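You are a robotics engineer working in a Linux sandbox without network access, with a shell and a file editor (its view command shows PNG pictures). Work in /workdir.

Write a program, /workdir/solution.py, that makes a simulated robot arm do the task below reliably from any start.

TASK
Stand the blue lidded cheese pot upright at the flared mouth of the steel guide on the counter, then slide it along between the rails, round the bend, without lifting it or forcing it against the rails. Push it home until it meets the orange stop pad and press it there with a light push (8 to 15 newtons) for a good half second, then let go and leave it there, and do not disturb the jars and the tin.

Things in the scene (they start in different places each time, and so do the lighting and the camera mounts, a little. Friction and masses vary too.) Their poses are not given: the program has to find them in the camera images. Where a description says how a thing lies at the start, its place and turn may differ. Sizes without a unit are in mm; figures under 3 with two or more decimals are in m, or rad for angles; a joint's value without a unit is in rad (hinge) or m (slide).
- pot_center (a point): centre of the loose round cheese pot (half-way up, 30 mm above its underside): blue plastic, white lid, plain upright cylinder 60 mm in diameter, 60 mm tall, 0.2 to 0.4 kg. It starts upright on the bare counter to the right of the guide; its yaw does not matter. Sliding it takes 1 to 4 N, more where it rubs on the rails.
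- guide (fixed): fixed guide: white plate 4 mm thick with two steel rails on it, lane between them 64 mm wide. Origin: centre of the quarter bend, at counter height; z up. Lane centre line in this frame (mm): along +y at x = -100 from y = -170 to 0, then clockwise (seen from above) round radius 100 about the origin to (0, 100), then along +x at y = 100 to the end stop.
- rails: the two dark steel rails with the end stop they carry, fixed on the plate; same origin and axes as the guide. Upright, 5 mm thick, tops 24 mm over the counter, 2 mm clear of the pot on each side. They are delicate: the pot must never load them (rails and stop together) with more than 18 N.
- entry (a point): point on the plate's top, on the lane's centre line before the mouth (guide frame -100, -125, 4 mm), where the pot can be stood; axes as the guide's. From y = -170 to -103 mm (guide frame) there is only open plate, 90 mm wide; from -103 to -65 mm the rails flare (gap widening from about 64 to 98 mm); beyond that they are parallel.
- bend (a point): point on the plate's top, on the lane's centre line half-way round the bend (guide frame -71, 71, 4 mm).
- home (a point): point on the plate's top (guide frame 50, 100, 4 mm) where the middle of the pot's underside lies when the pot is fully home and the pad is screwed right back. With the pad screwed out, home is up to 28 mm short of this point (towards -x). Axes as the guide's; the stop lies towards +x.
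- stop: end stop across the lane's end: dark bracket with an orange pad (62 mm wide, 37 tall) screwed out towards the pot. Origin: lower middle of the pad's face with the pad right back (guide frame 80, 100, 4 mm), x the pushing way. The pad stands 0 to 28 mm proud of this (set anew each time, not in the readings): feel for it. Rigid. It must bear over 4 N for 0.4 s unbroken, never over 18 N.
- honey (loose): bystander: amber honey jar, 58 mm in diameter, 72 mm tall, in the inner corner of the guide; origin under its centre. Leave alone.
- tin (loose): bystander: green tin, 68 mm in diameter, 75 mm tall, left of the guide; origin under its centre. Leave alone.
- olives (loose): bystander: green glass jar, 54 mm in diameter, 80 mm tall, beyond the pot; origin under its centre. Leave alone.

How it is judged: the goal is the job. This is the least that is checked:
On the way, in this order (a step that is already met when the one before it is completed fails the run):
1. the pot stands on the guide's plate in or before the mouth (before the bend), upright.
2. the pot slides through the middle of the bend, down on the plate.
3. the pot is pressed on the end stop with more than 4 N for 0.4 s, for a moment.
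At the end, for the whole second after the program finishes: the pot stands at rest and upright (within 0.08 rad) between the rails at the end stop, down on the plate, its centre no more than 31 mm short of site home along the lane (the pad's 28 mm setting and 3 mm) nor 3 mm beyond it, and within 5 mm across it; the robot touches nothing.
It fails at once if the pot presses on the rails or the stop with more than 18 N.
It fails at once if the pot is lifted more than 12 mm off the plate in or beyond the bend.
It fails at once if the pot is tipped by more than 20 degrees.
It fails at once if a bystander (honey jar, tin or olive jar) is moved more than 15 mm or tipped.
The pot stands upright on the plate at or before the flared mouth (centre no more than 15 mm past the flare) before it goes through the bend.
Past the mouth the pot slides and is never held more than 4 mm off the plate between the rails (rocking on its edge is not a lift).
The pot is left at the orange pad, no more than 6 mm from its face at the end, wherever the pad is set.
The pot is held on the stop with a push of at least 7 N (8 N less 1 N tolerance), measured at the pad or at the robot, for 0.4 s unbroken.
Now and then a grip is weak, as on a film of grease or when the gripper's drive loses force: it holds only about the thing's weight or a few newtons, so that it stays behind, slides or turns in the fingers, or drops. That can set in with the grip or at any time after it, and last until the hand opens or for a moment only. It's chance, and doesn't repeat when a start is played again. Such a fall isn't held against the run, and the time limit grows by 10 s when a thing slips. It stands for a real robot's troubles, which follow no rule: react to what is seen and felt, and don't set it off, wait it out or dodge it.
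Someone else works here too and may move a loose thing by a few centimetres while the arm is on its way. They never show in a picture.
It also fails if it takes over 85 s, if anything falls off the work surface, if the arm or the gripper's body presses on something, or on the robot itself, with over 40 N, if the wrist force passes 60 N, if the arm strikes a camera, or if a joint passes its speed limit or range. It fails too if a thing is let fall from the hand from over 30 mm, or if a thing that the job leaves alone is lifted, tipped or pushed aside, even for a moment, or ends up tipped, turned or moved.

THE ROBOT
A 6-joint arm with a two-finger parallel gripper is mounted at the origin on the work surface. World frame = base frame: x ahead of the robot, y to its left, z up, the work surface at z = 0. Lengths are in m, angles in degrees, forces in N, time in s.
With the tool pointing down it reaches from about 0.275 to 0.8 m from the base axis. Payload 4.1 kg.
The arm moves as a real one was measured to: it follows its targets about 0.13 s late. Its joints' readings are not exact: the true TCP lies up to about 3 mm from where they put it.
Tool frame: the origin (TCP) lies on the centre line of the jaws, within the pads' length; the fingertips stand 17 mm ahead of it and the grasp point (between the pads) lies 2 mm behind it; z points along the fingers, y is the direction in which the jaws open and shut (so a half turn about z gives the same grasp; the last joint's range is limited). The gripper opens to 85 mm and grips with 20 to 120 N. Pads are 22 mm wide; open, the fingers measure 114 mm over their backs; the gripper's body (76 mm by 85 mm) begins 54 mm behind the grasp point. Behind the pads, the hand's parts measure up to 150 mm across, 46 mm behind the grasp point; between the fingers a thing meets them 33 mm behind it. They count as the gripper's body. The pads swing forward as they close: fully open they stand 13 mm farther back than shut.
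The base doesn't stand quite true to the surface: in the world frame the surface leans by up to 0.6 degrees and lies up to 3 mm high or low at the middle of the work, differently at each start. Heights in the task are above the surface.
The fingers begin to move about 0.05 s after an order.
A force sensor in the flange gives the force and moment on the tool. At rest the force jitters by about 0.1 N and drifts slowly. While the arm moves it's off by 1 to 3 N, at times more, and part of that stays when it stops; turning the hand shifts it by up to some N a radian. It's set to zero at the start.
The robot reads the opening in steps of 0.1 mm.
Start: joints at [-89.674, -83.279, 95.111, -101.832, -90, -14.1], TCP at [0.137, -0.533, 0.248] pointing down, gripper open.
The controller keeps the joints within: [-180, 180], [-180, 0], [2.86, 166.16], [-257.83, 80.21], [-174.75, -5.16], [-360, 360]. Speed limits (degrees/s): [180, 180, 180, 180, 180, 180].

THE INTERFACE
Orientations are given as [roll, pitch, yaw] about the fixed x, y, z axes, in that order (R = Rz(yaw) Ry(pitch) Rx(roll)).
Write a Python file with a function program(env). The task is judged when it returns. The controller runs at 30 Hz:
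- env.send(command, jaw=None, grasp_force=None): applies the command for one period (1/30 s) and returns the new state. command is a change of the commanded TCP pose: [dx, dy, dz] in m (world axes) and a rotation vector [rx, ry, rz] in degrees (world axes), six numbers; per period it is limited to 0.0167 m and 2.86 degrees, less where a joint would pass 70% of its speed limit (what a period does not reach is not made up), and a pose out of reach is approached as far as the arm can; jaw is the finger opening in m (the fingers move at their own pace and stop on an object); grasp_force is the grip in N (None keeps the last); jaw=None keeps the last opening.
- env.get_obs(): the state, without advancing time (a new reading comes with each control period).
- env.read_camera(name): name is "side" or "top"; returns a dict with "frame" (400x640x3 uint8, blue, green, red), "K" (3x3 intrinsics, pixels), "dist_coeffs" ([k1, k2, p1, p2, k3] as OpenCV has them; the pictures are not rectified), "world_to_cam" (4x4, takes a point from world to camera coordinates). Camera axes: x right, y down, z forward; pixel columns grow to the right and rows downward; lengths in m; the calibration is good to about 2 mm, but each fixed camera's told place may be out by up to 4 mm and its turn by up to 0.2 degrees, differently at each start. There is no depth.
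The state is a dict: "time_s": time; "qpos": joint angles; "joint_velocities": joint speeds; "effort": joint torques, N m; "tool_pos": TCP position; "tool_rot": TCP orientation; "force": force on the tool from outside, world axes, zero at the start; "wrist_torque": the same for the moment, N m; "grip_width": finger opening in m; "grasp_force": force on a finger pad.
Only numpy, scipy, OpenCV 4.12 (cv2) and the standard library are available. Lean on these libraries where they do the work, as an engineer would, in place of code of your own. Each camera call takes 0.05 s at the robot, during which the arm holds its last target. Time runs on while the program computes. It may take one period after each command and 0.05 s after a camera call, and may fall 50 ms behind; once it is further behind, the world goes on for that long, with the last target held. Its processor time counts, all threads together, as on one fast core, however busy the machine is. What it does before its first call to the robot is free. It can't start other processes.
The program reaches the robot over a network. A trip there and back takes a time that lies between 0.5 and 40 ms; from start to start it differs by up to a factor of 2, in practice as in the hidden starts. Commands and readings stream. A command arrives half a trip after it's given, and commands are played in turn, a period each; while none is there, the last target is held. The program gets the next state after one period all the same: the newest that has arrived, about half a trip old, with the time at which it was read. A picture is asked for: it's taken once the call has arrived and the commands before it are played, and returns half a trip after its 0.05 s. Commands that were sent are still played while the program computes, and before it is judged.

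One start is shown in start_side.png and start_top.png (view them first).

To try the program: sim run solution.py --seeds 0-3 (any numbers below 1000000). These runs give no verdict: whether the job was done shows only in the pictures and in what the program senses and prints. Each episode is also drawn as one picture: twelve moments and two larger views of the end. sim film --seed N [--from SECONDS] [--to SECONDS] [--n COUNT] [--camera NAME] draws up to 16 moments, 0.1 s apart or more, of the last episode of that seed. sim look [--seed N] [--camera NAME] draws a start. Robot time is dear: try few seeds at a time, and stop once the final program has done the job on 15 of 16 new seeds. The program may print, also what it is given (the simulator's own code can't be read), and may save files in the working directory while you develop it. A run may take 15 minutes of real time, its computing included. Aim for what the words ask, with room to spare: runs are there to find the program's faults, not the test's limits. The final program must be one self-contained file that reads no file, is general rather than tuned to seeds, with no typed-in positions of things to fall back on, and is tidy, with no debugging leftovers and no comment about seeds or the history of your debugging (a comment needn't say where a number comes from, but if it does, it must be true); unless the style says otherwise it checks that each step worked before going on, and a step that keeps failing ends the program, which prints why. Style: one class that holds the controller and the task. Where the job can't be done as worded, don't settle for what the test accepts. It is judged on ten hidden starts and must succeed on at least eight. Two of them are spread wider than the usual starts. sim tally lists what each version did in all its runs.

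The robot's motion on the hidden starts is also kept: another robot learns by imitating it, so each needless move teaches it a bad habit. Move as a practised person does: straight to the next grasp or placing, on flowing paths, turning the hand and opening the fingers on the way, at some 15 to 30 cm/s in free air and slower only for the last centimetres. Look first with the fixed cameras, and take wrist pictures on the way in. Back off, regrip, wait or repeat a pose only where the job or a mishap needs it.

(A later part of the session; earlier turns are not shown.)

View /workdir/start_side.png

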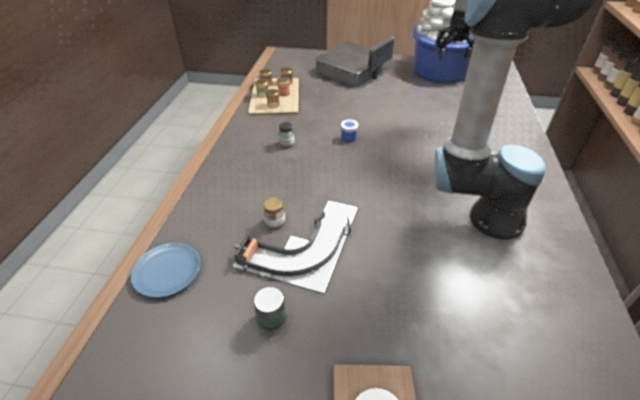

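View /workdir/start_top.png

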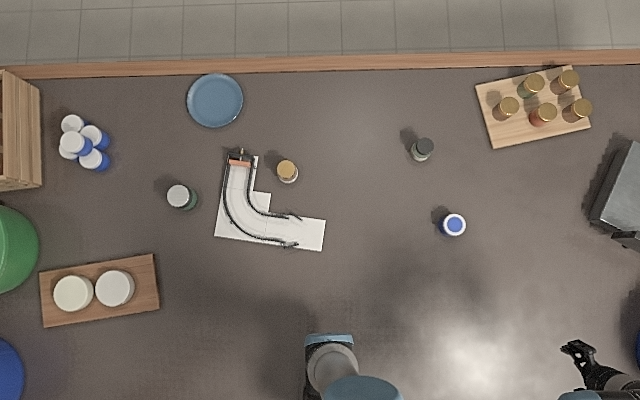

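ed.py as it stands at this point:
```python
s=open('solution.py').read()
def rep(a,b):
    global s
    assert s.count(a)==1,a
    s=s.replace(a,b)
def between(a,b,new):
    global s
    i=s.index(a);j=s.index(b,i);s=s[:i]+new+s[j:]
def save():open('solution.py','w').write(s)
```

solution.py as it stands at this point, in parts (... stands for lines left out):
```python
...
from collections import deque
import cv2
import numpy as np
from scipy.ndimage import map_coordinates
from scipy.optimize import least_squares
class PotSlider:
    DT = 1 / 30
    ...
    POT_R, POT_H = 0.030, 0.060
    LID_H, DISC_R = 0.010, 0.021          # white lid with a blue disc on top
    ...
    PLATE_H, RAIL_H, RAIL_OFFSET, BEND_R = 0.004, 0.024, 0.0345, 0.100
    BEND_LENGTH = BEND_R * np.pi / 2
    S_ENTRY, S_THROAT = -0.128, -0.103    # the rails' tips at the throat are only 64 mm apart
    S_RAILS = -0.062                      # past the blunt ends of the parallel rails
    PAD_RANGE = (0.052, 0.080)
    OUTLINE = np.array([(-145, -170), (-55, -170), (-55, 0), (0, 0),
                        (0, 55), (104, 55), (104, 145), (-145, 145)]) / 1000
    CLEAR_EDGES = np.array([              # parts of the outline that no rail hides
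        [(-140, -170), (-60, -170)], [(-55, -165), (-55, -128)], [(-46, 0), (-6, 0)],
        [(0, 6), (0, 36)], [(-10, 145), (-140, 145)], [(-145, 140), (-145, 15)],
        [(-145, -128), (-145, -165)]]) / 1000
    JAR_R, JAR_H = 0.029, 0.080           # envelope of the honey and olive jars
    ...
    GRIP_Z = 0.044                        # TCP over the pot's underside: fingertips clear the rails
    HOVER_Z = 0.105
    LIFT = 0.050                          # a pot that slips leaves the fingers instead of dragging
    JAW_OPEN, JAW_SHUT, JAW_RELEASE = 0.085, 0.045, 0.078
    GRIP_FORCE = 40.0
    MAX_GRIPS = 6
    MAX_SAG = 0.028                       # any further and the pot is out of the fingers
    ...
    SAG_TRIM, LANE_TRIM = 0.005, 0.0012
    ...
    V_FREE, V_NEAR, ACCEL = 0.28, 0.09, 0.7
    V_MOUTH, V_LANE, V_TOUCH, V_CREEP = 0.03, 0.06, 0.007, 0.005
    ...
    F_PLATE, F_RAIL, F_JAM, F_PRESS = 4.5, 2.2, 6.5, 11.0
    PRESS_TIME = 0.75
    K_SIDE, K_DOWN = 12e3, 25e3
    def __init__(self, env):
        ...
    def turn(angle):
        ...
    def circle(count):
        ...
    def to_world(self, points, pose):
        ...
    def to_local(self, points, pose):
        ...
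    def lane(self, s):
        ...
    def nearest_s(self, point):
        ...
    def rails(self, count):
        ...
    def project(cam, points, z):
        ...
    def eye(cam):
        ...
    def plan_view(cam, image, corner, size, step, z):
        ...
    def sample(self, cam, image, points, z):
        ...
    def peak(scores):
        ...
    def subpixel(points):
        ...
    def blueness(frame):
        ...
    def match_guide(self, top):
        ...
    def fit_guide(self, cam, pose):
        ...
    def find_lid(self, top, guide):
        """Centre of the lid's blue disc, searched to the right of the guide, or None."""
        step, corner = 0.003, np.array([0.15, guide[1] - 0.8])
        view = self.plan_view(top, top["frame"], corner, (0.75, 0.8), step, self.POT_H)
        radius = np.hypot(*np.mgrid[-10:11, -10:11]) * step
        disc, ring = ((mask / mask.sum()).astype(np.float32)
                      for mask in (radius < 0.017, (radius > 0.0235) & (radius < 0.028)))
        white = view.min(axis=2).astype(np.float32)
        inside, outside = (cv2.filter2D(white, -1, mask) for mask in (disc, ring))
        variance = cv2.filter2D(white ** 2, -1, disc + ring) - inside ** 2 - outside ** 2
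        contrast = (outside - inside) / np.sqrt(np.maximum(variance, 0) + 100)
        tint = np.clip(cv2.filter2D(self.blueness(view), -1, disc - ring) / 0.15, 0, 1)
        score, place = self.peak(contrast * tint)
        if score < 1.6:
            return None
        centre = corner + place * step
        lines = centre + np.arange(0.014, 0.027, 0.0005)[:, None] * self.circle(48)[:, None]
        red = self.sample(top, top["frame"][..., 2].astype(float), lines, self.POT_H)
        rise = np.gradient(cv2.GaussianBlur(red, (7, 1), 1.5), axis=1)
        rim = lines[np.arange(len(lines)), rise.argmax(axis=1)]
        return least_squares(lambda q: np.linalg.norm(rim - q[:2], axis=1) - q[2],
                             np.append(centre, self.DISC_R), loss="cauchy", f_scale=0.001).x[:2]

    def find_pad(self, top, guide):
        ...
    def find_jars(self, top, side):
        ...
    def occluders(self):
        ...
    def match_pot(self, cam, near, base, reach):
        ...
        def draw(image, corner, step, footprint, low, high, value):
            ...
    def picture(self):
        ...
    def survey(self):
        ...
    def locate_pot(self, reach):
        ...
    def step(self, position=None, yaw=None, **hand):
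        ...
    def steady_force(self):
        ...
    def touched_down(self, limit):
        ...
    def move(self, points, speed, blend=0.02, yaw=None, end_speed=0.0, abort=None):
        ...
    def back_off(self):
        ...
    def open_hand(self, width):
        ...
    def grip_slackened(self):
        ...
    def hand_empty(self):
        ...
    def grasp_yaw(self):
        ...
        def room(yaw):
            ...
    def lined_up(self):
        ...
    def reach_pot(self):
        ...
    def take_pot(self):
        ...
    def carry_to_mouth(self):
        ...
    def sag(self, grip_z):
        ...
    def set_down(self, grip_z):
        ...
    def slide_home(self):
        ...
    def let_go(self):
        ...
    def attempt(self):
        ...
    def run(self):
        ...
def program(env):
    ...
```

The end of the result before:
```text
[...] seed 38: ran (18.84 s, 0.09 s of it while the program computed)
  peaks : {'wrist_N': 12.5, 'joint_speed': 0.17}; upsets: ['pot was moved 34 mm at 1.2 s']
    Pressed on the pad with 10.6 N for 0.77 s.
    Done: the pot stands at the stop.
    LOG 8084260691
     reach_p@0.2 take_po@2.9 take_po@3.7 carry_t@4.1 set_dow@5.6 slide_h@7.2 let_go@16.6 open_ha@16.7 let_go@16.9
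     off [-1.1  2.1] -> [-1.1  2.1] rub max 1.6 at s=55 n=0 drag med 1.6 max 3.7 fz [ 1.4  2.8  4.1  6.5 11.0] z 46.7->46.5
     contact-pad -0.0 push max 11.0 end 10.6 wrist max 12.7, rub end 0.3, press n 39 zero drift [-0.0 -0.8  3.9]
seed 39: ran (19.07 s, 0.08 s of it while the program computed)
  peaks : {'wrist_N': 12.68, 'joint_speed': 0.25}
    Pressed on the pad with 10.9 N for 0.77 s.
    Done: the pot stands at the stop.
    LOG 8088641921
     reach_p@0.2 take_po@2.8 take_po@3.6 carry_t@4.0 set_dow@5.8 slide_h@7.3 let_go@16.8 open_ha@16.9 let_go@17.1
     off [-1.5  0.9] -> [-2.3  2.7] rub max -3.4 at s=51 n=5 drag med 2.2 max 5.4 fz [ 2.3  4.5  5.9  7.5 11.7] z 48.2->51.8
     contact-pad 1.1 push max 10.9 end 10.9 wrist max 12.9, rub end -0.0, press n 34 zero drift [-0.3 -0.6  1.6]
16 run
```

```bash
cd /workdir; python3 a.py 8030482287 15.3 18.0 3; python3 a.py 8048977144 13.7 14.7 2; ls -t pics | head -20 | tr '\n' ' '; cp $(ls -t pics/film*_25.png | head -1) z.png
```

View /workdir/z.png

```bash
cd /workdir; sed -n '300,640p' solution.py
```

```text
slide_home 15.32 [ 49.8 102.7  46.5] [-0.6 -0.0  0.1] [-2.2 -0.1  4.1] w59.3 g30 [-1.5  2.7] drag 1.4 rub 0.1
slide_home 15.43 [ 50.3 102.7  46.5] [-0.8 -0.0  0.0] [-2.2 -0.8  3.2] w59.3 g30 [-1.5  2.7] drag 2.5 rub 0.1
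slide_home 15.53 [ 50.8 102.7  46.4] [-0.8 -0.0 -0.0] [-2.0 -1.1  2.9] w59.3 g30 [-1.5  2.7] drag 2.2 rub 0.8
slide_home 15.62 [ 51.3 102.7  46.4] [-0.8 -0.0 -0.0] [-2.5 -0.6  2.7] w59.3 g31 [-1.5  2.7] drag 2.6 rub 1.1
slide_home 15.72 [ 51.8 102.7  46.4] [-0.8 -0.0 -0.0] [-2.4 -0.9  2.9] w59.3 g31 [-1.5  2.7] drag 2.5 rub 1.0
slide_home 15.82 [ 52.3 102.7  46.3] [-0.8 -0.0 -0.1] [-2.4 -1.0  2.6] w59.3 g31 [-1.5  2.7] drag 2.8 rub 0.8
slide_home 15.93 [ 52.8 102.7  46.2] [-0.8 -0.0 -0.0] [-2.5 -0.0  2.3] w59.3 g31 [-1.5  2.7] drag 2.6 rub 0.9
slide_home 16.02 [ 53.3 102.7  46.2] [-0.8 -0.0 -0.0] [-2.6 -0.3  1.9] w59.3 g31 [-1.5  2.7] drag 2.8 rub 0.6
slide_home 16.12 [ 53.8 102.7  46.1] [-0.8 -0.0 -0.0] [-2.7 -0.5  2.2] w59.3 g31 [-1.5  2.7] drag 2.2 rub -0.1
slide_home 16.23 [ 54.3 102.7  46.0] [-0.8 -0.0 -0.0] [-2.3 -0.6  1.9] w59.3 g31 [-1.5  2.7] drag 2.2 rub 0.1
slide_home 16.32 [ 54.8 102.7  46.0] [-0.8 -0.0 -0.0] [-2.8 -0.9  2.2] w59.3 g31 [-1.5  2.7] drag 2.6 rub 0.2
open_hand 16.43 [ 54.8 102.7  46.0] [-0.3 -0.0 -0.0] [ 0.5 -0.1  1.3] w63.9 g0 [-1.5  2.7] 
open_hand 16.52 [ 54.8 102.7  46.0] [-0.0  0.0 -0.0] [ 0.3 -0.4  1.5] w77.7 g0 [-1.5  2.7] 
ove:take_pot 16.74 [ 52.3 102.7  46.9] [ 2.4 -0.0 -0.9] [ 0.3 -0.4  1.5] w85.0 g0 [0.0 2.7] 
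ove:take_pot 16.84 [ 49.5 102.7  48.0] [ 3.2 -0.0 -1.3] [ 0.3 -0.2  2.0] w85.0 g0 [0.0 2.7] 
take_pot 16.94 [ 49.5 102.7  48.0] [ 1.0 -0.0 -0.3] [ 0.5 -0.2  1.1] w85.0 g0 [0.0 2.7] 
take_pot 17.04 [ 49.5 102.7  48.0] [ 0.2  0.0 -0.0] [ 1.1 -0.5  1.3] w80.5 g0 [0.0 2.7] 
take_pot 17.14 [ 49.5 102.7  48.0] [0.0 0.0 0.0] [ 1.1 -0.9  1.1] w67.0 g0 [0.0 2.7] 
take_pot 17.24 [ 49.5 102.7  48.0] [ 0.1 -0.0  0.3] [-2.2  0.3  7.6] w59.1 g43 [0.0 2.7] 
slide_home 17.34 [ 49.8 102.7  48.2] [-0.2 -0.0  0.1] [-3.1  0.4  8.6] w59.1 g43 [0.0 2.7] drag 3.3 rub 0.0 push 3.3
slide_home 17.44 [ 50.1 102.7  48.3] [-0.5  0.0  0.0] [-6.4  0.5  9.9] w59.1 g43 [0.0 2.7] drag 4.4 rub -0.1 push 4.4
slide_home 17.54 [ 50.2 102.7  48.4] [-0.5  0.0 -0.1] [-7.7  0.0  9.6] w59.1 g43 [0.0 2.7] drag 8.6 rub 0.1 push 8.6
slide_home 17.64 [ 50.4 102.7  48.6] [-0.6  0.0 -0.2] [-9.0 -0.2  9.5] w59.1 g43 [0.0 2.7] drag 7.9 rub 0.1 push 7.9
slide_home 17.74 [ 50.5 102.7  48.7] [-0.7  0.0 -0.2] [-8.7 -0.3  8.3] w59.1 g43 [0.0 2.7] drag 9.0 rub -0.1 push 9.0
slide_home 17.84 [ 50.6 102.7  48.8] [-0.7  0.1 -0.3] [-9.5 -0.1  8.3] w59.1 g43 [0.0 2.7] drag 9.0 rub -0.1 push 9.0
slide_home 17.94 [ 50.7 102.7  48.8] [-0.8  0.1 -0.3] [-9.4 -0.8  7.4] w59.1 g43 [0.0 2.7] drag 9.5 rub 0.1 push 9.5
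slide_home 13.71 [ 25.9 101.8  50.6] [-1.2 -0.0  0.1] [-2.4 -0.4  5.3] w58.9 g45 [-3.0  1.8] drag 2.1 rub 0.0
slide_home 13.78 [ 26.4 101.8  50.6] [-1.0 -0.0  0.1] [-2.1  0.0  5.7] w58.9 g45 [-3.0  1.8] drag 2.7 rub -0.1
slide_home 13.84 [ 26.7 101.8  50.6] [-0.8 -0.0  0.1] [-2.4  0.4  6.0] w58.9 g44 [-3.0  1.8] drag 2.4 rub -0.2
slide_home 13.91 [ 27.1 101.8  50.7] [-0.7 -0.0  0.1] [-2.0 -0.0  5.3] w58.9 g44 [-3.0  1.8] drag 2.4 rub 0.1
slide_home 13.97 [ 27.4 101.8  50.6] [-0.6 -0.0  0.1] [-2.2  0.5  4.7] w58.9 g44 [-3.0  1.8] drag 2.0 rub -0.1
slide_home 14.04 [ 27.7 101.8  50.7] [-0.6 -0.0  0.1] [-2.5  0.0  4.9] w58.9 g44 [-3.0  1.8] drag 2.6 rub 0.2
slide_home 14.11 [ 28.1 101.8  50.6] [-0.7 -0.0  0.1] [-5.4 -0.2  7.2] w58.9 g45 [-3.0  1.8] drag 2.3 rub 0.0
slide_home 14.18 [ 28.1 101.8  50.9] [-0.6 -0.0 -0.1] [-9.8  0.5 10.7] w58.9 g45 [-3.0  1.8] drag 7.3 rub -0.1 push 5.1
slide_home 14.24 [ 28.2 101.8  50.9] [-0.6 -0.0 -0.1] [-10.1   0.2  10.1] w58.9 g45 [-3.0  1.8] drag 10.4 rub 0.0 push 8.1
slide_home 14.31 [ 28.4 101.8  51.0] [-0.8  0.0 -0.1] [-10.5   0.7   9.5] w58.9 g45 [-3.0  1.8] drag 9.6 rub -0.5 push 7.3
slide_home 14.38 [ 28.4 101.8  51.1] [-0.7 -0.0 -0.3] [-12.1   0.8  10.3] w58.9 g45 [-3.0  1.8] drag 11.1 rub -0.7 push 8.9
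slide_home 14.44 [ 28.5 101.8  51.2] [-0.8 -0.0 -0.3] [-11.2   0.5   8.1] w58.9 g45 [-3.0  1.8] drag 11.6 rub -0.6 push 9.4
slide_home 14.51 [ 28.6 101.8  51.2] [-0.9  0.0 -0.3] [-11.7   0.5   8.0] w58.9 g45 [-3.0  1.8] drag 10.9 rub -0.5 push 8.7
slide_home 14.57 [ 28.5 101.8  51.3] [-0.8 -0.0 -0.4] [-12.0   0.4   7.7] w58.9 g45 [-3.0  1.8] drag 11.8 rub -0.8 push 9.6
slide_home 14.64 [ 28.6 101.8  51.3] [-0.9 -0.0 -0.4] [-11.2   0.6   7.0] w58.9 g45 [-3.0  1.8] drag 11.9 rub -0.6 push 9.7
film_137_39.png film_137_38.png film_137_37.png film_137_36.png film_137_35.png film_137_34.png film_137_33.png film_137_32.png film_137_31.png film_137_30.png film_137_29.png film_137_28.png film_137_27.png film_137_26.png film_137_25.png film_137_24.png film_121_23.png film_121_22.png film_121_21.png film_121_20.png
```

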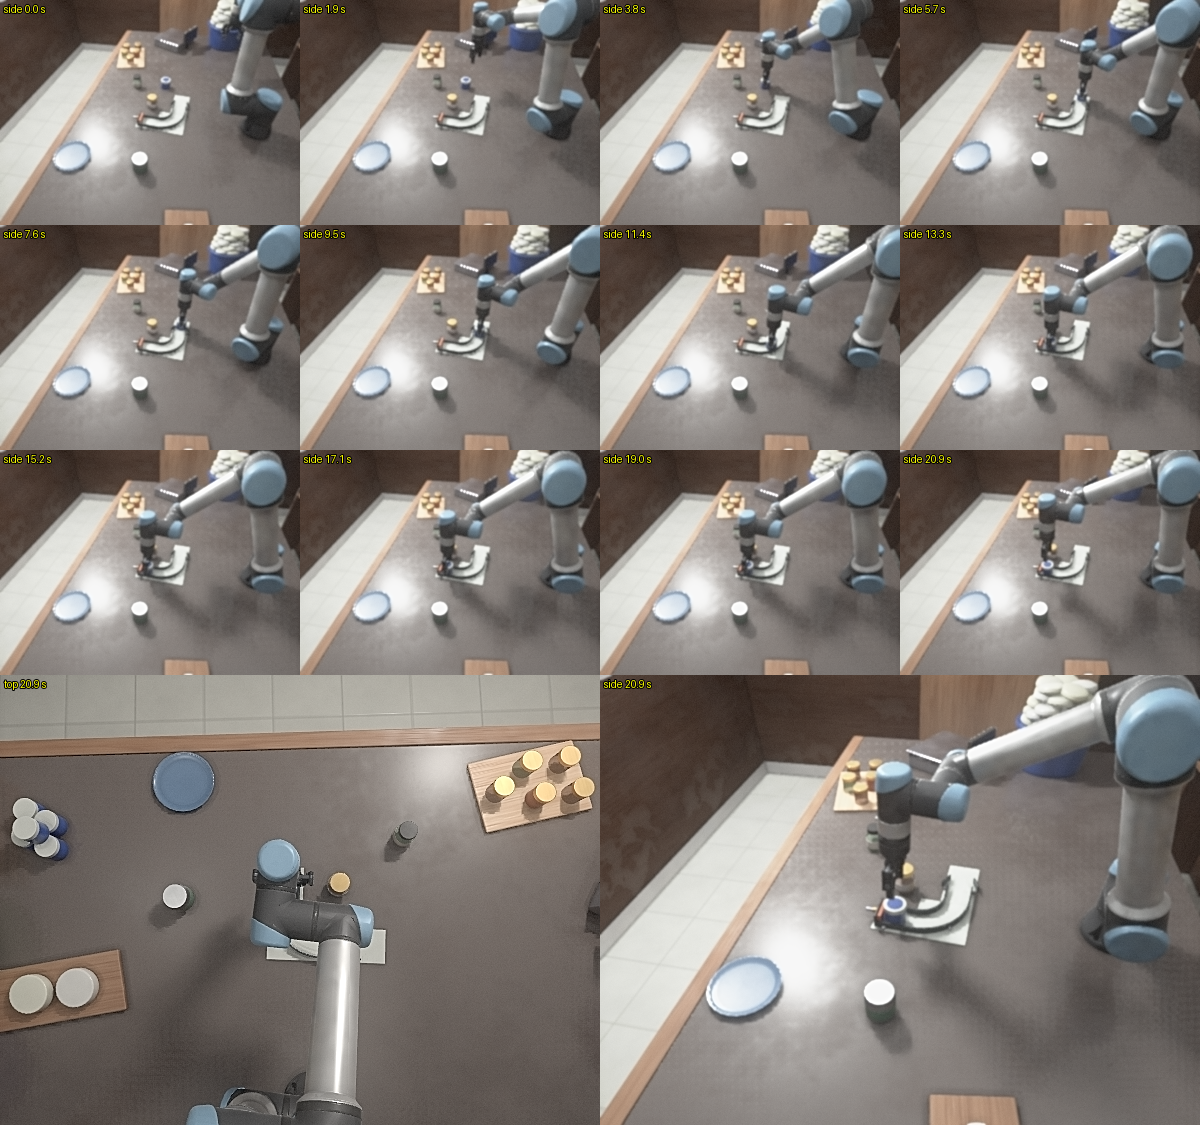

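```text
            corner = near - half - reach
            view = self.plan_view(cam, blue, corner, 2 * (half + reach), step, level)
            shown = np.ones_like(view)
            for footprint, low, high in occluders:
                if (footprint.mean(axis=0) - near) @ (eye[:2] - near) > 0:
                    draw(shown, corner, step, footprint, low, high, 0)
            common, drawn, present = (cv2.matchTemplate(a, b, cv2.TM_CCORR) for a, b in (
                (shown * view, model), (shown, model ** 2), (shown * view ** 2, np.ones_like(model))))
            area = model.sum()
            score, place = self.peak(common / np.sqrt((drawn + 0.02 * area) * (present + 0.004 * area)))
            near = near - reach + place * step
        return near if score > 0.62 else None

    def picture(self):
        side = self.env.read_camera("side")
        self.obs = self.env.get_obs()
        return side

    def survey(self):
        """Find the guide, the pad, the pot and the jars."""
        for _ in range(3):
            top, side = self.env.read_camera("top"), self.picture()
            guide = self.fit_guide(top, self.match_guide(top))
            if guide is None:
                continue
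            self.guide_side = self.fit_guide(side, guide)
            pot, pad = self.find_lid(top, guide), self.find_pad(top, guide)
            if self.guide_side is None or pot is None or pad is None:
                continue
            # The top camera gives the layout; the side camera helps to place it as a whole.
            shift = (self.guide_side - guide) * [0.5, 0.35, 0.0]
            self.guide, self.pot = guide + shift, pot + shift[:2]
            self.s_pad = self.BEND_LENGTH + pad - self.POT_R
            self.jars = self.find_jars(top, side)
            self.side_bias = (self.guide - self.guide_side)[:2]
            seen = self.match_pot(side, self.pot - self.side_bias, 0.0, 0.03)
            if seen is not None:
                self.side_bias = self.pot - seen
                return
        raise RuntimeError("the cameras do not show the guide, its pad and the pot")

    def locate_pot(self, reach):
        """Look where the pot stands now, on the counter or in the lane. False if it is not seen."""
        side, near = self.picture(), self.pot - self.side_bias
        seen = self.match_pot(side, near, 0.0, reach)
        if seen is None:
            return False
        raised = self.match_pot(side, seen, self.PLATE_H, 0.012)
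        if raised is not None:
            place = self.to_local(raised, self.guide_side)
            s = self.nearest_s(place)
            centre = self.lane(s)[0]
            if s > self.S_ENTRY - 0.015 and np.linalg.norm(place - centre) < 0.012:
                between_rails = s > self.S_THROAT - 0.01
                self.s = s
                self.offset[0] = 0.0
                self.pot = self.to_world((centre if between_rails else place) + self.offset, self.guide)
                return True
        self.s = None
        if np.linalg.norm(seen - near) > 0.003:
            self.pot = seen + self.side_bias
        return True

    # -------------------------------------------------------------------- motion

    def step(self, position=None, yaw=None, **hand):
        """One control period towards a position and yaw of the tool."""
        position = self.target if position is None else np.array(position)
        yaw = self.yaw if yaw is None else yaw
        self.obs = self.env.send([*(position - self.target), 0, 0, np.degrees(yaw - self.yaw)], **hand)
        self.target, self.yaw = position, yaw
        self.forces.append(self.obs["force"])

    def steady_force(self):
        """The force reading of the last half second, without the newest samples."""
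        return np.median(list(self.forces)[:-2], axis=0)

    def touched_down(self, limit):
        return self.obs["force"][2] - self.steady_force()[2] > limit

    def move(self, points, speed, blend=0.02, yaw=None, end_speed=0.0, abort=None):
        """Flow through points, rounding the corners. False if abort() ended the move."""
        corners = [self.target]
        for point in np.array(points):
            if np.linalg.norm(point - corners[-1]) > 0.0005:
                corners.append(point)
        if len(corners) == 1:
            corners.append(self.target + [0, 0, 0.0005])
        path, u = [corners[0]], np.linspace(0, 1, 30)[:, None]
        for before, corner, after in zip(corners, corners[1:], corners[2:]):
            a, b = (corner + (end - corner) * min(0.49, blend / np.linalg.norm(end - corner))
                    for end in (before, after))
            path += list((1 - u) ** 2 * a + 2 * u * (1 - u) * corner + u ** 2 * b)
        path = np.array(path + [corners[-1]])
        knots = np.append(0, np.cumsum(np.linalg.norm(np.diff(path, axis=0), axis=1)))
        way = np.linspace(0, knots[-1], max(int(knots[-1] / 0.002), 5))
        path = np.column_stack([np.interp(way, knots, column) for column in path.T])

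        # Fastest speeds that keep the acceleration in bounds, along the path and in its curves.
        curvature = np.linalg.norm(np.gradient(np.gradient(path, way, axis=0), way, axis=0), axis=1)
        limits = np.minimum(speed ** 2, self.ACCEL / (curvature + 1e-6))
        limits[[0, -1]] = 0.02 ** 2, end_speed ** 2
        speeds = np.sqrt((limits + 2 * self.ACCEL * np.abs(way[:, None] - way)).min(axis=1))
        times = np.append(0, np.cumsum(2 * np.diff(way) / (speeds[1:] + speeds[:-1])))

        # The hand turns on the way, but not while it rises straight up from among things.
        start_yaw, swing = self.yaw, 0.0 if yaw is None else yaw - self.yaw
        rising = times[np.argmax(np.linalg.norm((path - path[0])[:, :2], axis=1) > 0.001)] / times[-1]
        rising = min(rising, 0.6)
        count = int(np.ceil(max(times[-1], 1.15 * abs(swing) / (1 - rising)) / self.DT))
        for share in np.arange(1, count + 1) / count:
            position = [np.interp(share * times[-1], times, column) for column in path.T]
            turned = max(share - rising, 0) / (1 - rising)
            self.step(position, start_yaw + swing * turned ** 2 * (3 - 2 * turned))
            if abort is not None and abort():
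                return False
        return True

    def back_off(self):
        """Cancel the part of a descent that the lagging arm has not made yet."""
        self.step(self.target + [0, 0, min(self.obs["tool_pos"][2] + 0.002 - self.target[2], 0.016)])

    def open_hand(self, width):
        for _ in range(30):
            self.step(jaw=width)
            if self.obs["grip_width"] > width - 0.006:
                return
        raise RuntimeError("the hand does not open")

    def grip_slackened(self):
        return (abs(self.obs["grip_width"] - self.width) > 0.0012
                or self.obs["grasp_force"] < 0.3 * self.GRIP_FORCE)

    def hand_empty(self):
        return self.obs["grip_width"] < 0.052

    # ---------------------------------------------------------------------- task

    def grasp_yaw(self):
        """The guide's yaw, or the nearest to it at which the open fingers clear the jars."""
        if self.s is not None or not self.jars:
            return self.guide[2]

        def room(yaw):
            outside = np.abs(self.to_local(self.jars, np.append(self.pot, yaw))) - [0.018, 0.066]
            return min(np.linalg.norm(np.maximum(outside, 0), axis=1).min() - self.JAR_R, 0.012)

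        return max((self.guide[2] + np.radians(d) for d in sorted(range(-90, 91, 5), key=abs)), key=room)

    def lined_up(self):
        """Whether the open fingers can go straight to their places beside the pot."""
        across, along_jaws = np.abs(self.to_local(self.pot, np.append(self.target[:2], self.yaw)))
        astride = self.target[2] < self.POT_H
        return (along_jaws < 0.006 and across < (0.05 if astride else 0.006)
                and abs(self.grasp_yaw() - self.yaw) < 0.1)

    def reach_pot(self):
        """Bring the open hand over the pot, checking by camera that it is still there."""
        for _ in range(5):
            if not self.lined_up():
                height = max(self.HOVER_Z, self.target[2] - 0.06)
                rise = [(*self.target[:2], height)] if self.target[2] < height else []
                self.move(rise + [(*self.pot, height), (*self.pot, self.HOVER_Z)], self.V_FREE,
                          blend=0.015 if rise else 0.2, yaw=self.grasp_yaw(), end_speed=0.05)
            if not self.locate_pot(0.09):
                self.move([self.target + [0, 0, 0.04]], self.V_FREE)
            elif self.lined_up():
                return
        raise RuntimeError("the pot is not to be seen standing under the hand")

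    def take_pot(self):
        self.reach_pot()
        height = self.GRIP_Z + (0.0 if self.s is None else self.PLATE_H)
        above = (*self.pot, max(self.target[2] - 0.02, height))
        if not self.move([above, (*self.pot, height)], self.V_NEAR, abort=lambda: self.touched_down(9)):
            self.back_off()
            self.move([(*self.target[:2], self.HOVER_Z)], self.V_NEAR)
            return "the fingers touched something on the way to the pot"
        readings, widths = [], []
        for _ in range(3):
            self.step()
        for _ in range(30):
            self.step(jaw=self.JAW_SHUT, grasp_force=self.GRIP_FORCE)
            widths.append(self.obs["grip_width"])
            if len(widths) <= 3:
                readings.append(self.obs["force"])
            elif widths[-1] < 0.065 and widths[-3] - widths[-1] < 0.0003:
                break
        self.zero = np.mean(readings, axis=0) - [0, 0, 3.0]     # less a middling pot's weight
        self.width = widths[-1]
        if not 0.057 < self.width < 0.063 or self.grip_slackened():
            return "the grip is weak or off the pot's middle"
        return None

    def carry_to_mouth(self):
        grip_z = self.target[2]
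        entry = self.to_world(self.lane(self.S_ENTRY)[0], self.guide)
        route = np.linspace(self.target[:2], entry, 40)
        blocked = any(np.linalg.norm(route - jar, axis=1).min() < self.JAR_R + 0.05 for jar in self.jars)
        height = grip_z + (self.JAR_H + 0.02 if blocked else self.LIFT)
        held = self.move([(*route[0], height), (*entry, height), (*entry, grip_z + self.LIFT - 0.012)],
                         self.V_FREE, blend=0.022, yaw=self.guide[2], abort=self.hand_empty)
        self.pot = entry if held else self.obs["tool_pos"][:2].copy()
        return self.set_down(grip_z) if held else "the pot slipped out of the hand"

    def sag(self, grip_z):
        """How far the pot has slid down in the fingers: it then seems nearer to the side camera."""
        side = self.picture()
        hand = self.obs["tool_pos"]
        expected, base = hand[:2] - self.side_bias, hand[2] - grip_z
        seen = self.match_pot(side, expected, base, 0.045)
        if seen is None:
            return self.MAX_SAG
        ray = self.eye(side) - [*expected, base + self.POT_H / 2]
        drop = (seen - expected) @ ray[:2] * ray[2] / (ray[:2] @ ray[:2])
        return np.clip(drop + self.SAG_TRIM, 0, self.MAX_SAG)

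    def set_down(self, grip_z):
        """Lower the pot until the plate is felt, and see that it stands in the mouth."""
        plate_z = grip_z + self.PLATE_H
        slow_z = plate_z + self.sag(grip_z) + 0.004
        speed = 0.02
        while not self.touched_down(3.5 if self.target[2] < slow_z + 0.003 else 9):
            if self.hand_empty() or self.target[2] < plate_z - 0.009:
                return "the pot slipped on the way down"
            speed = min(speed + self.ACCEL * self.DT, self.V_NEAR,
                        self.V_TOUCH + 5 * max(self.target[2] - slow_z, 0))
            self.step(self.target - [0, 0, speed * self.DT])
        self.zero = self.steady_force()
        self.step([*self.target[:2], self.obs["tool_pos"][2]])
        if self.target[2] > plate_z + 0.010:
            return "the pot has slid down in the fingers"

        entry = self.lane(self.S_ENTRY)[0]
        seen = self.match_pot(self.picture(), self.to_world(entry, self.guide_side), self.PLATE_H, 0.024)
        if seen is None:
            return "the pot is not seen on the plate"
        error = self.to_local(seen, self.guide_side) - entry
        if np.linalg.norm(error) > 0.014:
            return "the pot does not stand in the mouth"
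        # The picture counts as much as the first survey, unless it shows that the pot has shifted.
        error *= [np.interp(abs(error[0]), [0.0025, 0.0045], [0.5, 1]), 0.5]
        error[0] += self.LANE_TRIM
        self.s, self.offset = self.S_ENTRY + error[1], -error
        return None

    def slide_home(self):
        """Slide the pot along the lane, giving way to the rails, and press it on the pad.

        The arm lags its targets, so the force felt now answers the targets of a few periods ago:
        each correction starts from those, which keeps the stiff contacts from overshooting.
        """
        touch_z = z = self.target[2]
        s_start, first_offset = self.s, self.offset.copy()
        off_centre = self.to_local(self.target[:2], self.guide) - self.offset - self.lane(self.s)[0]
        sent = deque([(self.s, *self.offset, z)] * 6, maxlen=6)
        drags = deque([0.0] * 3, maxlen=15)
        speed, pressed, jammed, s_contact = 0.0, 0.0, 0.0, None
        deadline = self.obs["time_s"] + 25
        while pressed < self.PRESS_TIME:
            s_then, *offset_then, z_then = np.mean(list(sent)[:4], axis=0)
            _, ahead, right = self.lane(s_then)
            force = self.obs["force"] - self.zero
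            level = force[:2] @ self.turn(self.guide[2])
            drag, rub = -level @ ahead, level @ right

            # Keep the pot resting on the plate.
            z = z_then + np.clip((force[2] - self.F_PLATE) / self.K_DOWN, -0.0003, 0.001)

            # Step clear of a rail. The offset is least certain along the jaws, the guide's y.
            if abs(rub) > self.F_RAIL and s_then > s_start + 0.001:
                away = np.sign(rub) * right
                lacking = (offset_then - self.offset) @ away + abs(rub) / self.K_SIDE + 0.0003
                likely = away * [1, 3]
                self.offset += np.clip(lacking, 0, 0.001) * likely / (likely @ away)

            # Go on along the lane, or bring the push on the pad to its set value.
            to_pad = self.s_pad - self.s
            if s_contact is None:
                sliding_drag = np.clip(np.median(list(drags)[:-2]), -1, 4)
                drags.append(drag)
                if to_pad < 0.01 and (drag - sliding_drag > 3 or drag > self.F_JAM + 1):
                    s_contact = s_then
            if s_contact is not None:
                push = drag - sliding_drag
                self.s = min(s_then + (self.F_PRESS - push) / self.K_SIDE, self.s + self.V_CREEP * self.DT)
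                pressed = pressed + self.DT if 9 < push < 14 else 0.0
                if push < 1.5:          # only a jolt, not the pad
                    s_contact = None
            elif drag > self.F_JAM:
                self.s, speed, jammed = s_then - 0.0005, 0.0, jammed + self.DT
            else:
                cruise = self.V_MOUTH if self.s < self.S_RAILS else self.V_LANE
                cruise *= np.interp(abs(rub), [self.F_RAIL, 6], [1, 0.2])
                speed = min(speed + 0.12 * self.DT, cruise, self.V_CREEP + 3 * max(to_pad - 0.005, 0))
                self.s += speed * self.DT

            fading = np.interp(self.s - s_start, [0, 0.012], [1, 0]) * off_centre
            self.pot = self.to_world(self.lane(self.s)[0] + self.offset + fading, self.guide)
            sent.append((self.s, *self.offset, z))
            self.step([*self.pot, z])

            overrun = -to_pad > 0.007 if s_contact is None else self.s - s_contact > 0.005
            strayed = abs(self.offset[0] - first_offset[0]) > 0.007
            if self.grip_slackened() or z < touch_z - 0.006 or overrun or strayed:
                return "the pot slipped in the fingers"
            if jammed > 1 or z > touch_z + 0.006 or self.obs["time_s"] > deadline:
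                return "the pot is stuck in the lane"
        print(f"Pressed on the pad with {push:.1f} N for {pressed:.2f} s.")
        return None

    def let_go(self):
        """Ease the push, open, rise, and see that the pot has stayed at the pad."""
        ease = np.append(self.turn(self.guide[2]) @ [-0.0002, 0], 0)
        for _ in range(4):
            self.step(self.target + ease)
        self.open_hand(self.JAW_RELEASE)
        self.move([(*self.target[:2], self.HOVER_Z + 0.02)], self.V_FREE)
        if not self.locate_pot(0.045) or self.s is None or self.s < self.s_pad - 0.006:
            return "the pot is not seen at the pad"
        return None

    def attempt(self):
        """One grip's worth of the task, from wherever the pot is. Returns what went wrong, if anything."""
        trouble = self.take_pot()
        if not trouble and self.s is None:
            trouble = self.carry_to_mouth()
        return trouble or self.slide_home() or self.let_go()

    def run(self):
        self.survey()
        for _ in range(self.MAX_GRIPS):
            trouble = self.attempt()
            if not trouble:
                print("Done: the pot stands at the stop.")
                return
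            print(f"{self.obs['time_s']:.1f} s: {trouble}; taking a new grip.")
            self.open_hand(self.JAW_OPEN)
            self.locate_pot(0.135)
        raise RuntimeError(f"no success in {self.MAX_GRIPS} grips, last because {trouble}")
```

```bash
cd /workdir; python3 - <<'E'
from ed import *
rep("< 0.3 * self.GRIP_FORCE","< 0.85 * self.GRIP_FORCE")
rep("max(to_pad - 0.005, 0)","max(to_pad - 0.006, 0)")
rep("if to_pad < 0.01 and","if to_pad < 0.011 and")
rep("""        self.s = None
        if np.linalg.norm(seen""","""        if self.s is not None and self.s > self.S_THROAT:
            return False                  # it cannot have left the rails: a false match
        self.s = None
        if np.linalg.norm(seen""")
rep("guide[1] - 0.8])","guide[1] - 0.95])");rep("(0.75, 0.8)","(0.75, 0.95)")
rep("""                return "the pot slipped in the fingers\"""","""                return "the grip gave way in the lane\"""")
rep("""    def take_pot(self):
""","""    def take_pot(self):
        \"\"\"Come down beside the pot and grip it. Like each step below, returns its trouble or None.\"\"\"
""")
rep("""    def carry_to_mouth(self):
""","""    def carry_to_mouth(self):
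        \"\"\"Carry the pot low to the mouth, or over the jars if one is in the way, and stand it there.\"\"\"
""")
save()
E
python3 e.py; sim run solution.py --seeds 1000-1015 | grep -v -e drawn -e printed | sed 's/(forces sm[^)]*)//'
```

```text
80 guide lid honey olive pot pot | g | pot | side diff | pot diff | pad, jar dist, yaw
[ 0.49  2.92  0.15  0.85  0.86  0.18  1.    0.49 -0.1  -0.24  0.35 -0.49 -5.02 -6.68 -0.36 -2.89 -7.89 22.    0.08  0.  ]
[ 0.49  4.98  0.16  0.86  0.87  0.27  1.    0.51 -0.09 -0.23  0.37 -0.48 -3.47 -5.36 -0.18 -2.39 -7.35 22.37  0.08  0.  ]
[ 0.59  7.75  0.17  0.92  0.93  0.67  2.    0.56  0.02 -0.01  0.51 -0.34 -0.62  0.02  0.09  0.39 -1.17 35.    0.2   0.  ]
[ 0.67 10.48  0.18  0.93  0.94  1.14  2.    0.63  0.15  0.23  0.62 -0.23  3.12  6.73  0.35  2.58  3.32 49.82  0.46  3.15]
[ 0.71 10.92  0.18  0.94  0.94  1.35  2.    0.63  0.2   0.25  0.64 -0.2   6.17  8.54  0.48  3.44  6.37 50.    0.56 35.  ]
seed 1000: ran (19.87 s, 0.1 s of it while the program computed)
  peaks : {'wrist_N': 13.21, 'joint_speed': 0.19}; upsets: ['pot was moved 30 mm at 0.9 s']
    Pressed on the pad with 10.2 N for 0.77 s.
    Done: the pot stands at the stop.
seed 1001: ran (18.64 s, 0.09 s of it while the program computed)
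  peaks : {'wrist_N': 12.03, 'joint_speed': 0.22}; upsets: ['pot was moved 31 mm at 1.5 s']
    Pressed on the pad with 10.4 N for 0.77 s.
    Done: the pot stands at the stop.
seed 1002: ran (18.62 s, 0.09 s of it while the program computed)
  peaks : {'wrist_N': 12.76, 'joint_speed': 0.22}
    Pressed on the pad with 10.7 N for 0.77 s.
    Done: the pot stands at the stop.
seed 1003: ran (19.44 s, 0.09 s of it while the program computed)
  peaks : {'wrist_N': 12.29, 'joint_speed': 0.21}; upsets: ['pot was moved 34 mm at 1.5 s']
    Pressed on the pad with 10.6 N for 0.77 s.
    Done: the pot stands at the stop.
seed 1004: ran (19.96 s, 0.1 s of it while the program computed)
  peaks : {'wrist_N': 12.94, 'joint_speed': 0.24}; upsets: ['pot was moved 32 mm at 1.8 s']
    Pressed on the pad with 10.7 N for 0.77 s.
    Done: the pot stands at the stop.
seed 1005: ran (19.31 s, 0.09 s of it while the program computed)
  peaks : {'wrist_N': 13.07, 'joint_speed': 0.18}
    Pressed on the pad with 10.8 N for 0.77 s.
    Done: the pot stands at the stop.
seed 1006: ran (18.3 s, 0.09 s of it while the program computed)
  peaks : {'wrist_N': 12.99, 'joint_speed': 0.2}; upsets: ['pot was moved 27 mm at 1.2 s']
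    Pressed on the pad with 10.3 N for 0.77 s.
    Done: the pot stands at the stop.
seed 1007: ran (20.27 s, 0.09 s of it while the program computed)
  peaks : {'wrist_N': 13.04, 'joint_speed': 0.34}; upsets: ['pot was moved 19 mm at 1.7 s']
    Pressed on the pad with 10.1 N for 0.77 s.
    Done: the pot stands at the stop.
seed 1008: ran (18.59 s, 0.08 s of it while the program computed)
  peaks : {'wrist_N': 11.61, 'joint_speed': 0.26}; upsets: ['pot was moved 19 mm at 1.1 s']
    Pressed on the pad with 10.5 N for 0.77 s.
    Done: the pot stands at the stop.
seed 1009: ran (18.89 s, 0.08 s of it while the program computed)
  peaks : {'wrist_N': 12.45, 'joint_speed': 0.18}; upsets: ['pot was moved 32 mm at 1.4 s']
    Pressed on the pad with 10.8 N for 0.77 s.
    Done: the pot stands at the stop.
seed 1010: ran (18.1 s, 0.08 s of it while the program computed)
  peaks : {'wrist_N': 12.15, 'joint_speed': 0.22}
    Pressed on the pad with 10.3 N for 0.77 s.
    Done: the pot stands at the stop.
seed 1011: ran (21.71 s, 0.1 s of it while the program computed)
  peaks : {'wrist_N': 11.05, 'joint_speed': 0.19}; upsets: ['pot was moved 32 mm at 1.5 s']
    17.2 s: the grip gave way in the lane; taking a new grip.
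    Pressed on the pad with 10.4 N for 0.77 s.
    Done: the pot stands at the stop.
seed 1012: ran (19.28 s, 0.09 s of it while the program computed)
  peaks : {'wrist_N': 12.52, 'joint_speed': 0.21}
    Pressed on the pad with 10.6 N for 0.77 s.
    Done: the pot stands at the stop.
seed 1013: ran (19.15 s, 0.09 s of it while the program computed)
  peaks : {'wrist_N': 11.93, 'joint_speed': 0.24}; upsets: ['pot was moved 30 mm at 1.9 s']
    Pressed on the pad with 10.6 N for 0.77 s.
    Done: the pot stands at the stop.
seed 1014: ran (19.08 s, 0.09 s of it while the program computed)
  peaks : {'wrist_N': 13.25, 'joint_speed': 0.23}
    Pressed on the pad with 10.2 N for 0.77 s.
    Done: the pot stands at the stop.
seed 1015: ran (18.77 s, 0.09 s of it while the program computed)
  peaks : {'wrist_N': 13.54, 'joint_speed': 0.18}; upsets: ['pot was moved 29 mm at 1.3 s']
    Pressed on the pad with 10.2 N for 0.77 s.
    Done: the pot stands at the stop.
16 run
```

```bash
cd /workdir; python3 - <<'E'
import cv2,glob,numpy as np
ims=[cv2.resize(cv2.imread(glob.glob('pics/film_*_%d.png'%s)[0])[810:1020,790:1070],(480,360),interpolation=cv2.INTER_CUBIC) for s in range(1000,1016)]
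cv2.imwrite('z.png',np.vstack([np.hstack(ims[i*4:i*4+4]) for i in range(4)]))
E
sim tally | tail -20; grep -n -i -E "seed|debug|open\(" solution.py; sed -n 1,60p solution.py
```

View /workdir/z.png

```text
version 1, cap.py: 2 runs, on seeds 0-1; peak wrist force 0 N, highest fall 0 mm, largest shift of a thing to be left alone 0 mm
version 2, cap.py: 14 runs, on seeds 2-15; peak wrist force 0 N, highest fall 0 mm, largest shift of a thing to be left alone 0 mm
version 3, cap.py: 14 runs, on seeds 2-15; peak wrist force 0 N, highest fall 0 mm, largest shift of a thing to be left alone 0 mm
version 4, exp.py: 3 runs, on seeds 0-2; peak wrist force 61 N, highest fall 0 mm, largest shift of a thing to be left alone 0 mm
version 5, dev.py: 4 runs, on seeds 0-3; peak wrist force 26 N, highest fall 0 mm, largest shift of a thing to be left alone 0 mm
version 6, dev.py: 12 runs, on seeds 4-15; peak wrist force 16 N, highest fall 0 mm, largest shift of a thing to be left alone 0 mm
version 7, sv.py: 64 runs, on seeds 100-163; peak wrist force 0 N, highest fall 0 mm, largest shift of a thing to be left alone 0 mm
version 8, dev.py: 8 runs, on seeds 16-23; peak wrist force 13 N, highest fall 0 mm, largest shift of a thing to be left alone 0 mm
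version 9, dev.py: 16 runs, on seeds 24-39; peak wrist force 14 N, highest fall 0 mm, largest shift of a thing to be left alone 0 mm
version 10, solution.py as it stands: 16 runs, on seeds 1000-1015; peak wrist force 14 N, highest fall 0 mm, largest shift of a thing to be left alone 0 mm
"""Stand the cheese pot at the guide's mouth, slide it round the bend and press it on the stop.

The top camera finds the guide, the pad and the pot. The side camera keeps track of the pot
once the arm hides it from above. In the lane the hand keeps its yaw and is steered by force.
Units: m, s, N, rad.
"""
from collections import deque

import cv2
import numpy as np
from scipy.ndimage import map_coordinates
from scipy.optimize import least_squares


class PotSlider:
    DT = 1 / 30

    # The pot.
    POT_R, POT_H = 0.030, 0.060
    LID_H, DISC_R = 0.010, 0.021          # white lid with a blue disc on top

    # The guide, in its own frame. s is the way along the lane, 0 where the bend begins.
    PLATE_H, RAIL_H, RAIL_OFFSET, BEND_R = 0.004, 0.024, 0.0345, 0.100
    BEND_LENGTH = BEND_R * np.pi / 2
    S_ENTRY, S_THROAT = -0.128, -0.103    # the rails' tips at the throat are only 64 mm apart
    S_RAILS = -0.062                      # past the blunt ends of the parallel rails
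    PAD_RANGE = (0.052, 0.080)
    OUTLINE = np.array([(-145, -170), (-55, -170), (-55, 0), (0, 0),
                        (0, 55), (104, 55), (104, 145), (-145, 145)]) / 1000
    CLEAR_EDGES = np.array([              # parts of the outline that no rail hides
        [(-140, -170), (-60, -170)], [(-55, -165), (-55, -128)], [(-46, 0), (-6, 0)],
        [(0, 6), (0, 36)], [(-10, 145), (-140, 145)], [(-145, 140), (-145, 15)],
        [(-145, -128), (-145, -165)]]) / 1000
    JAR_R, JAR_H = 0.029, 0.080           # envelope of the honey and olive jars

    # The hand.
    GRIP_Z = 0.044                        # TCP over the pot's underside: fingertips clear the rails
    HOVER_Z = 0.105
    LIFT = 0.050                          # a pot that slips leaves the fingers instead of dragging
    JAW_OPEN, JAW_SHUT, JAW_RELEASE = 0.085, 0.045, 0.078
    GRIP_FORCE = 40.0
    MAX_GRIPS = 6
    MAX_SAG = 0.028                       # any further and the pot is out of the fingers

    # Steady errors of the camera estimates at the mouth: the pot's height and its place across.
    SAG_TRIM, LANE_TRIM = 0.005, 0.0012

    # Speeds.
    V_FREE, V_NEAR, ACCEL = 0.28, 0.09, 0.7
    V_MOUTH, V_LANE, V_TOUCH, V_CREEP = 0.03, 0.06, 0.007, 0.005

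    # Forces, and the stiffness (N/m) of arm and grip in contact.
    F_PLATE, F_RAIL, F_JAM, F_PRESS = 4.5, 2.2, 6.5, 11.0
    PRESS_TIME = 0.75
    K_SIDE, K_DOWN = 12e3, 25e3

    def __init__(self, env):
        self.env = env
        self.obs = env.get_obs()
        self.target = np.array(self.obs["tool_pos"])
```

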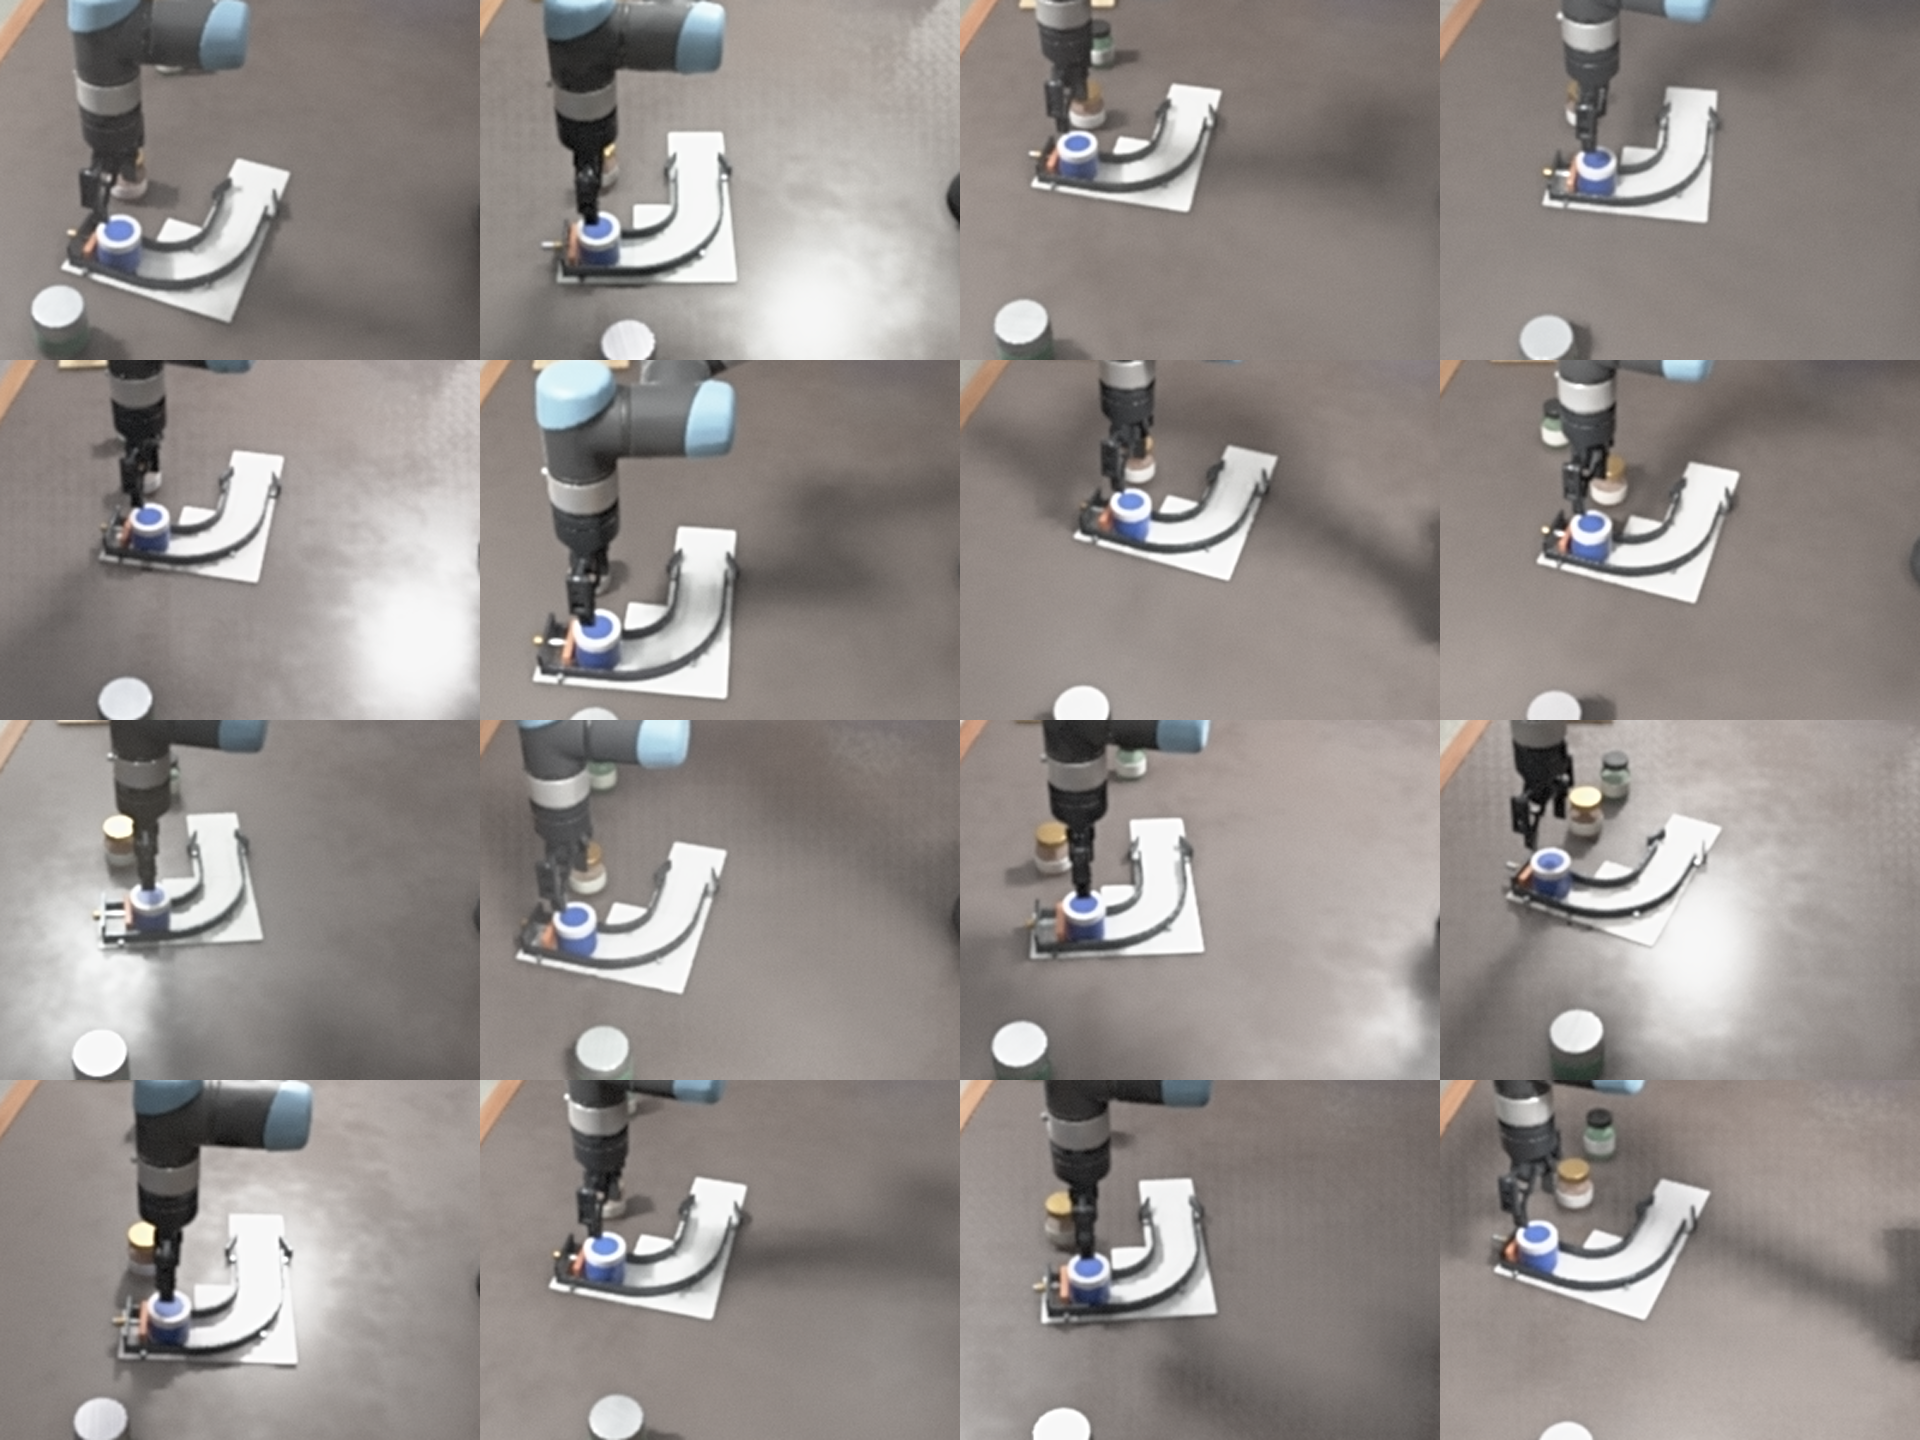

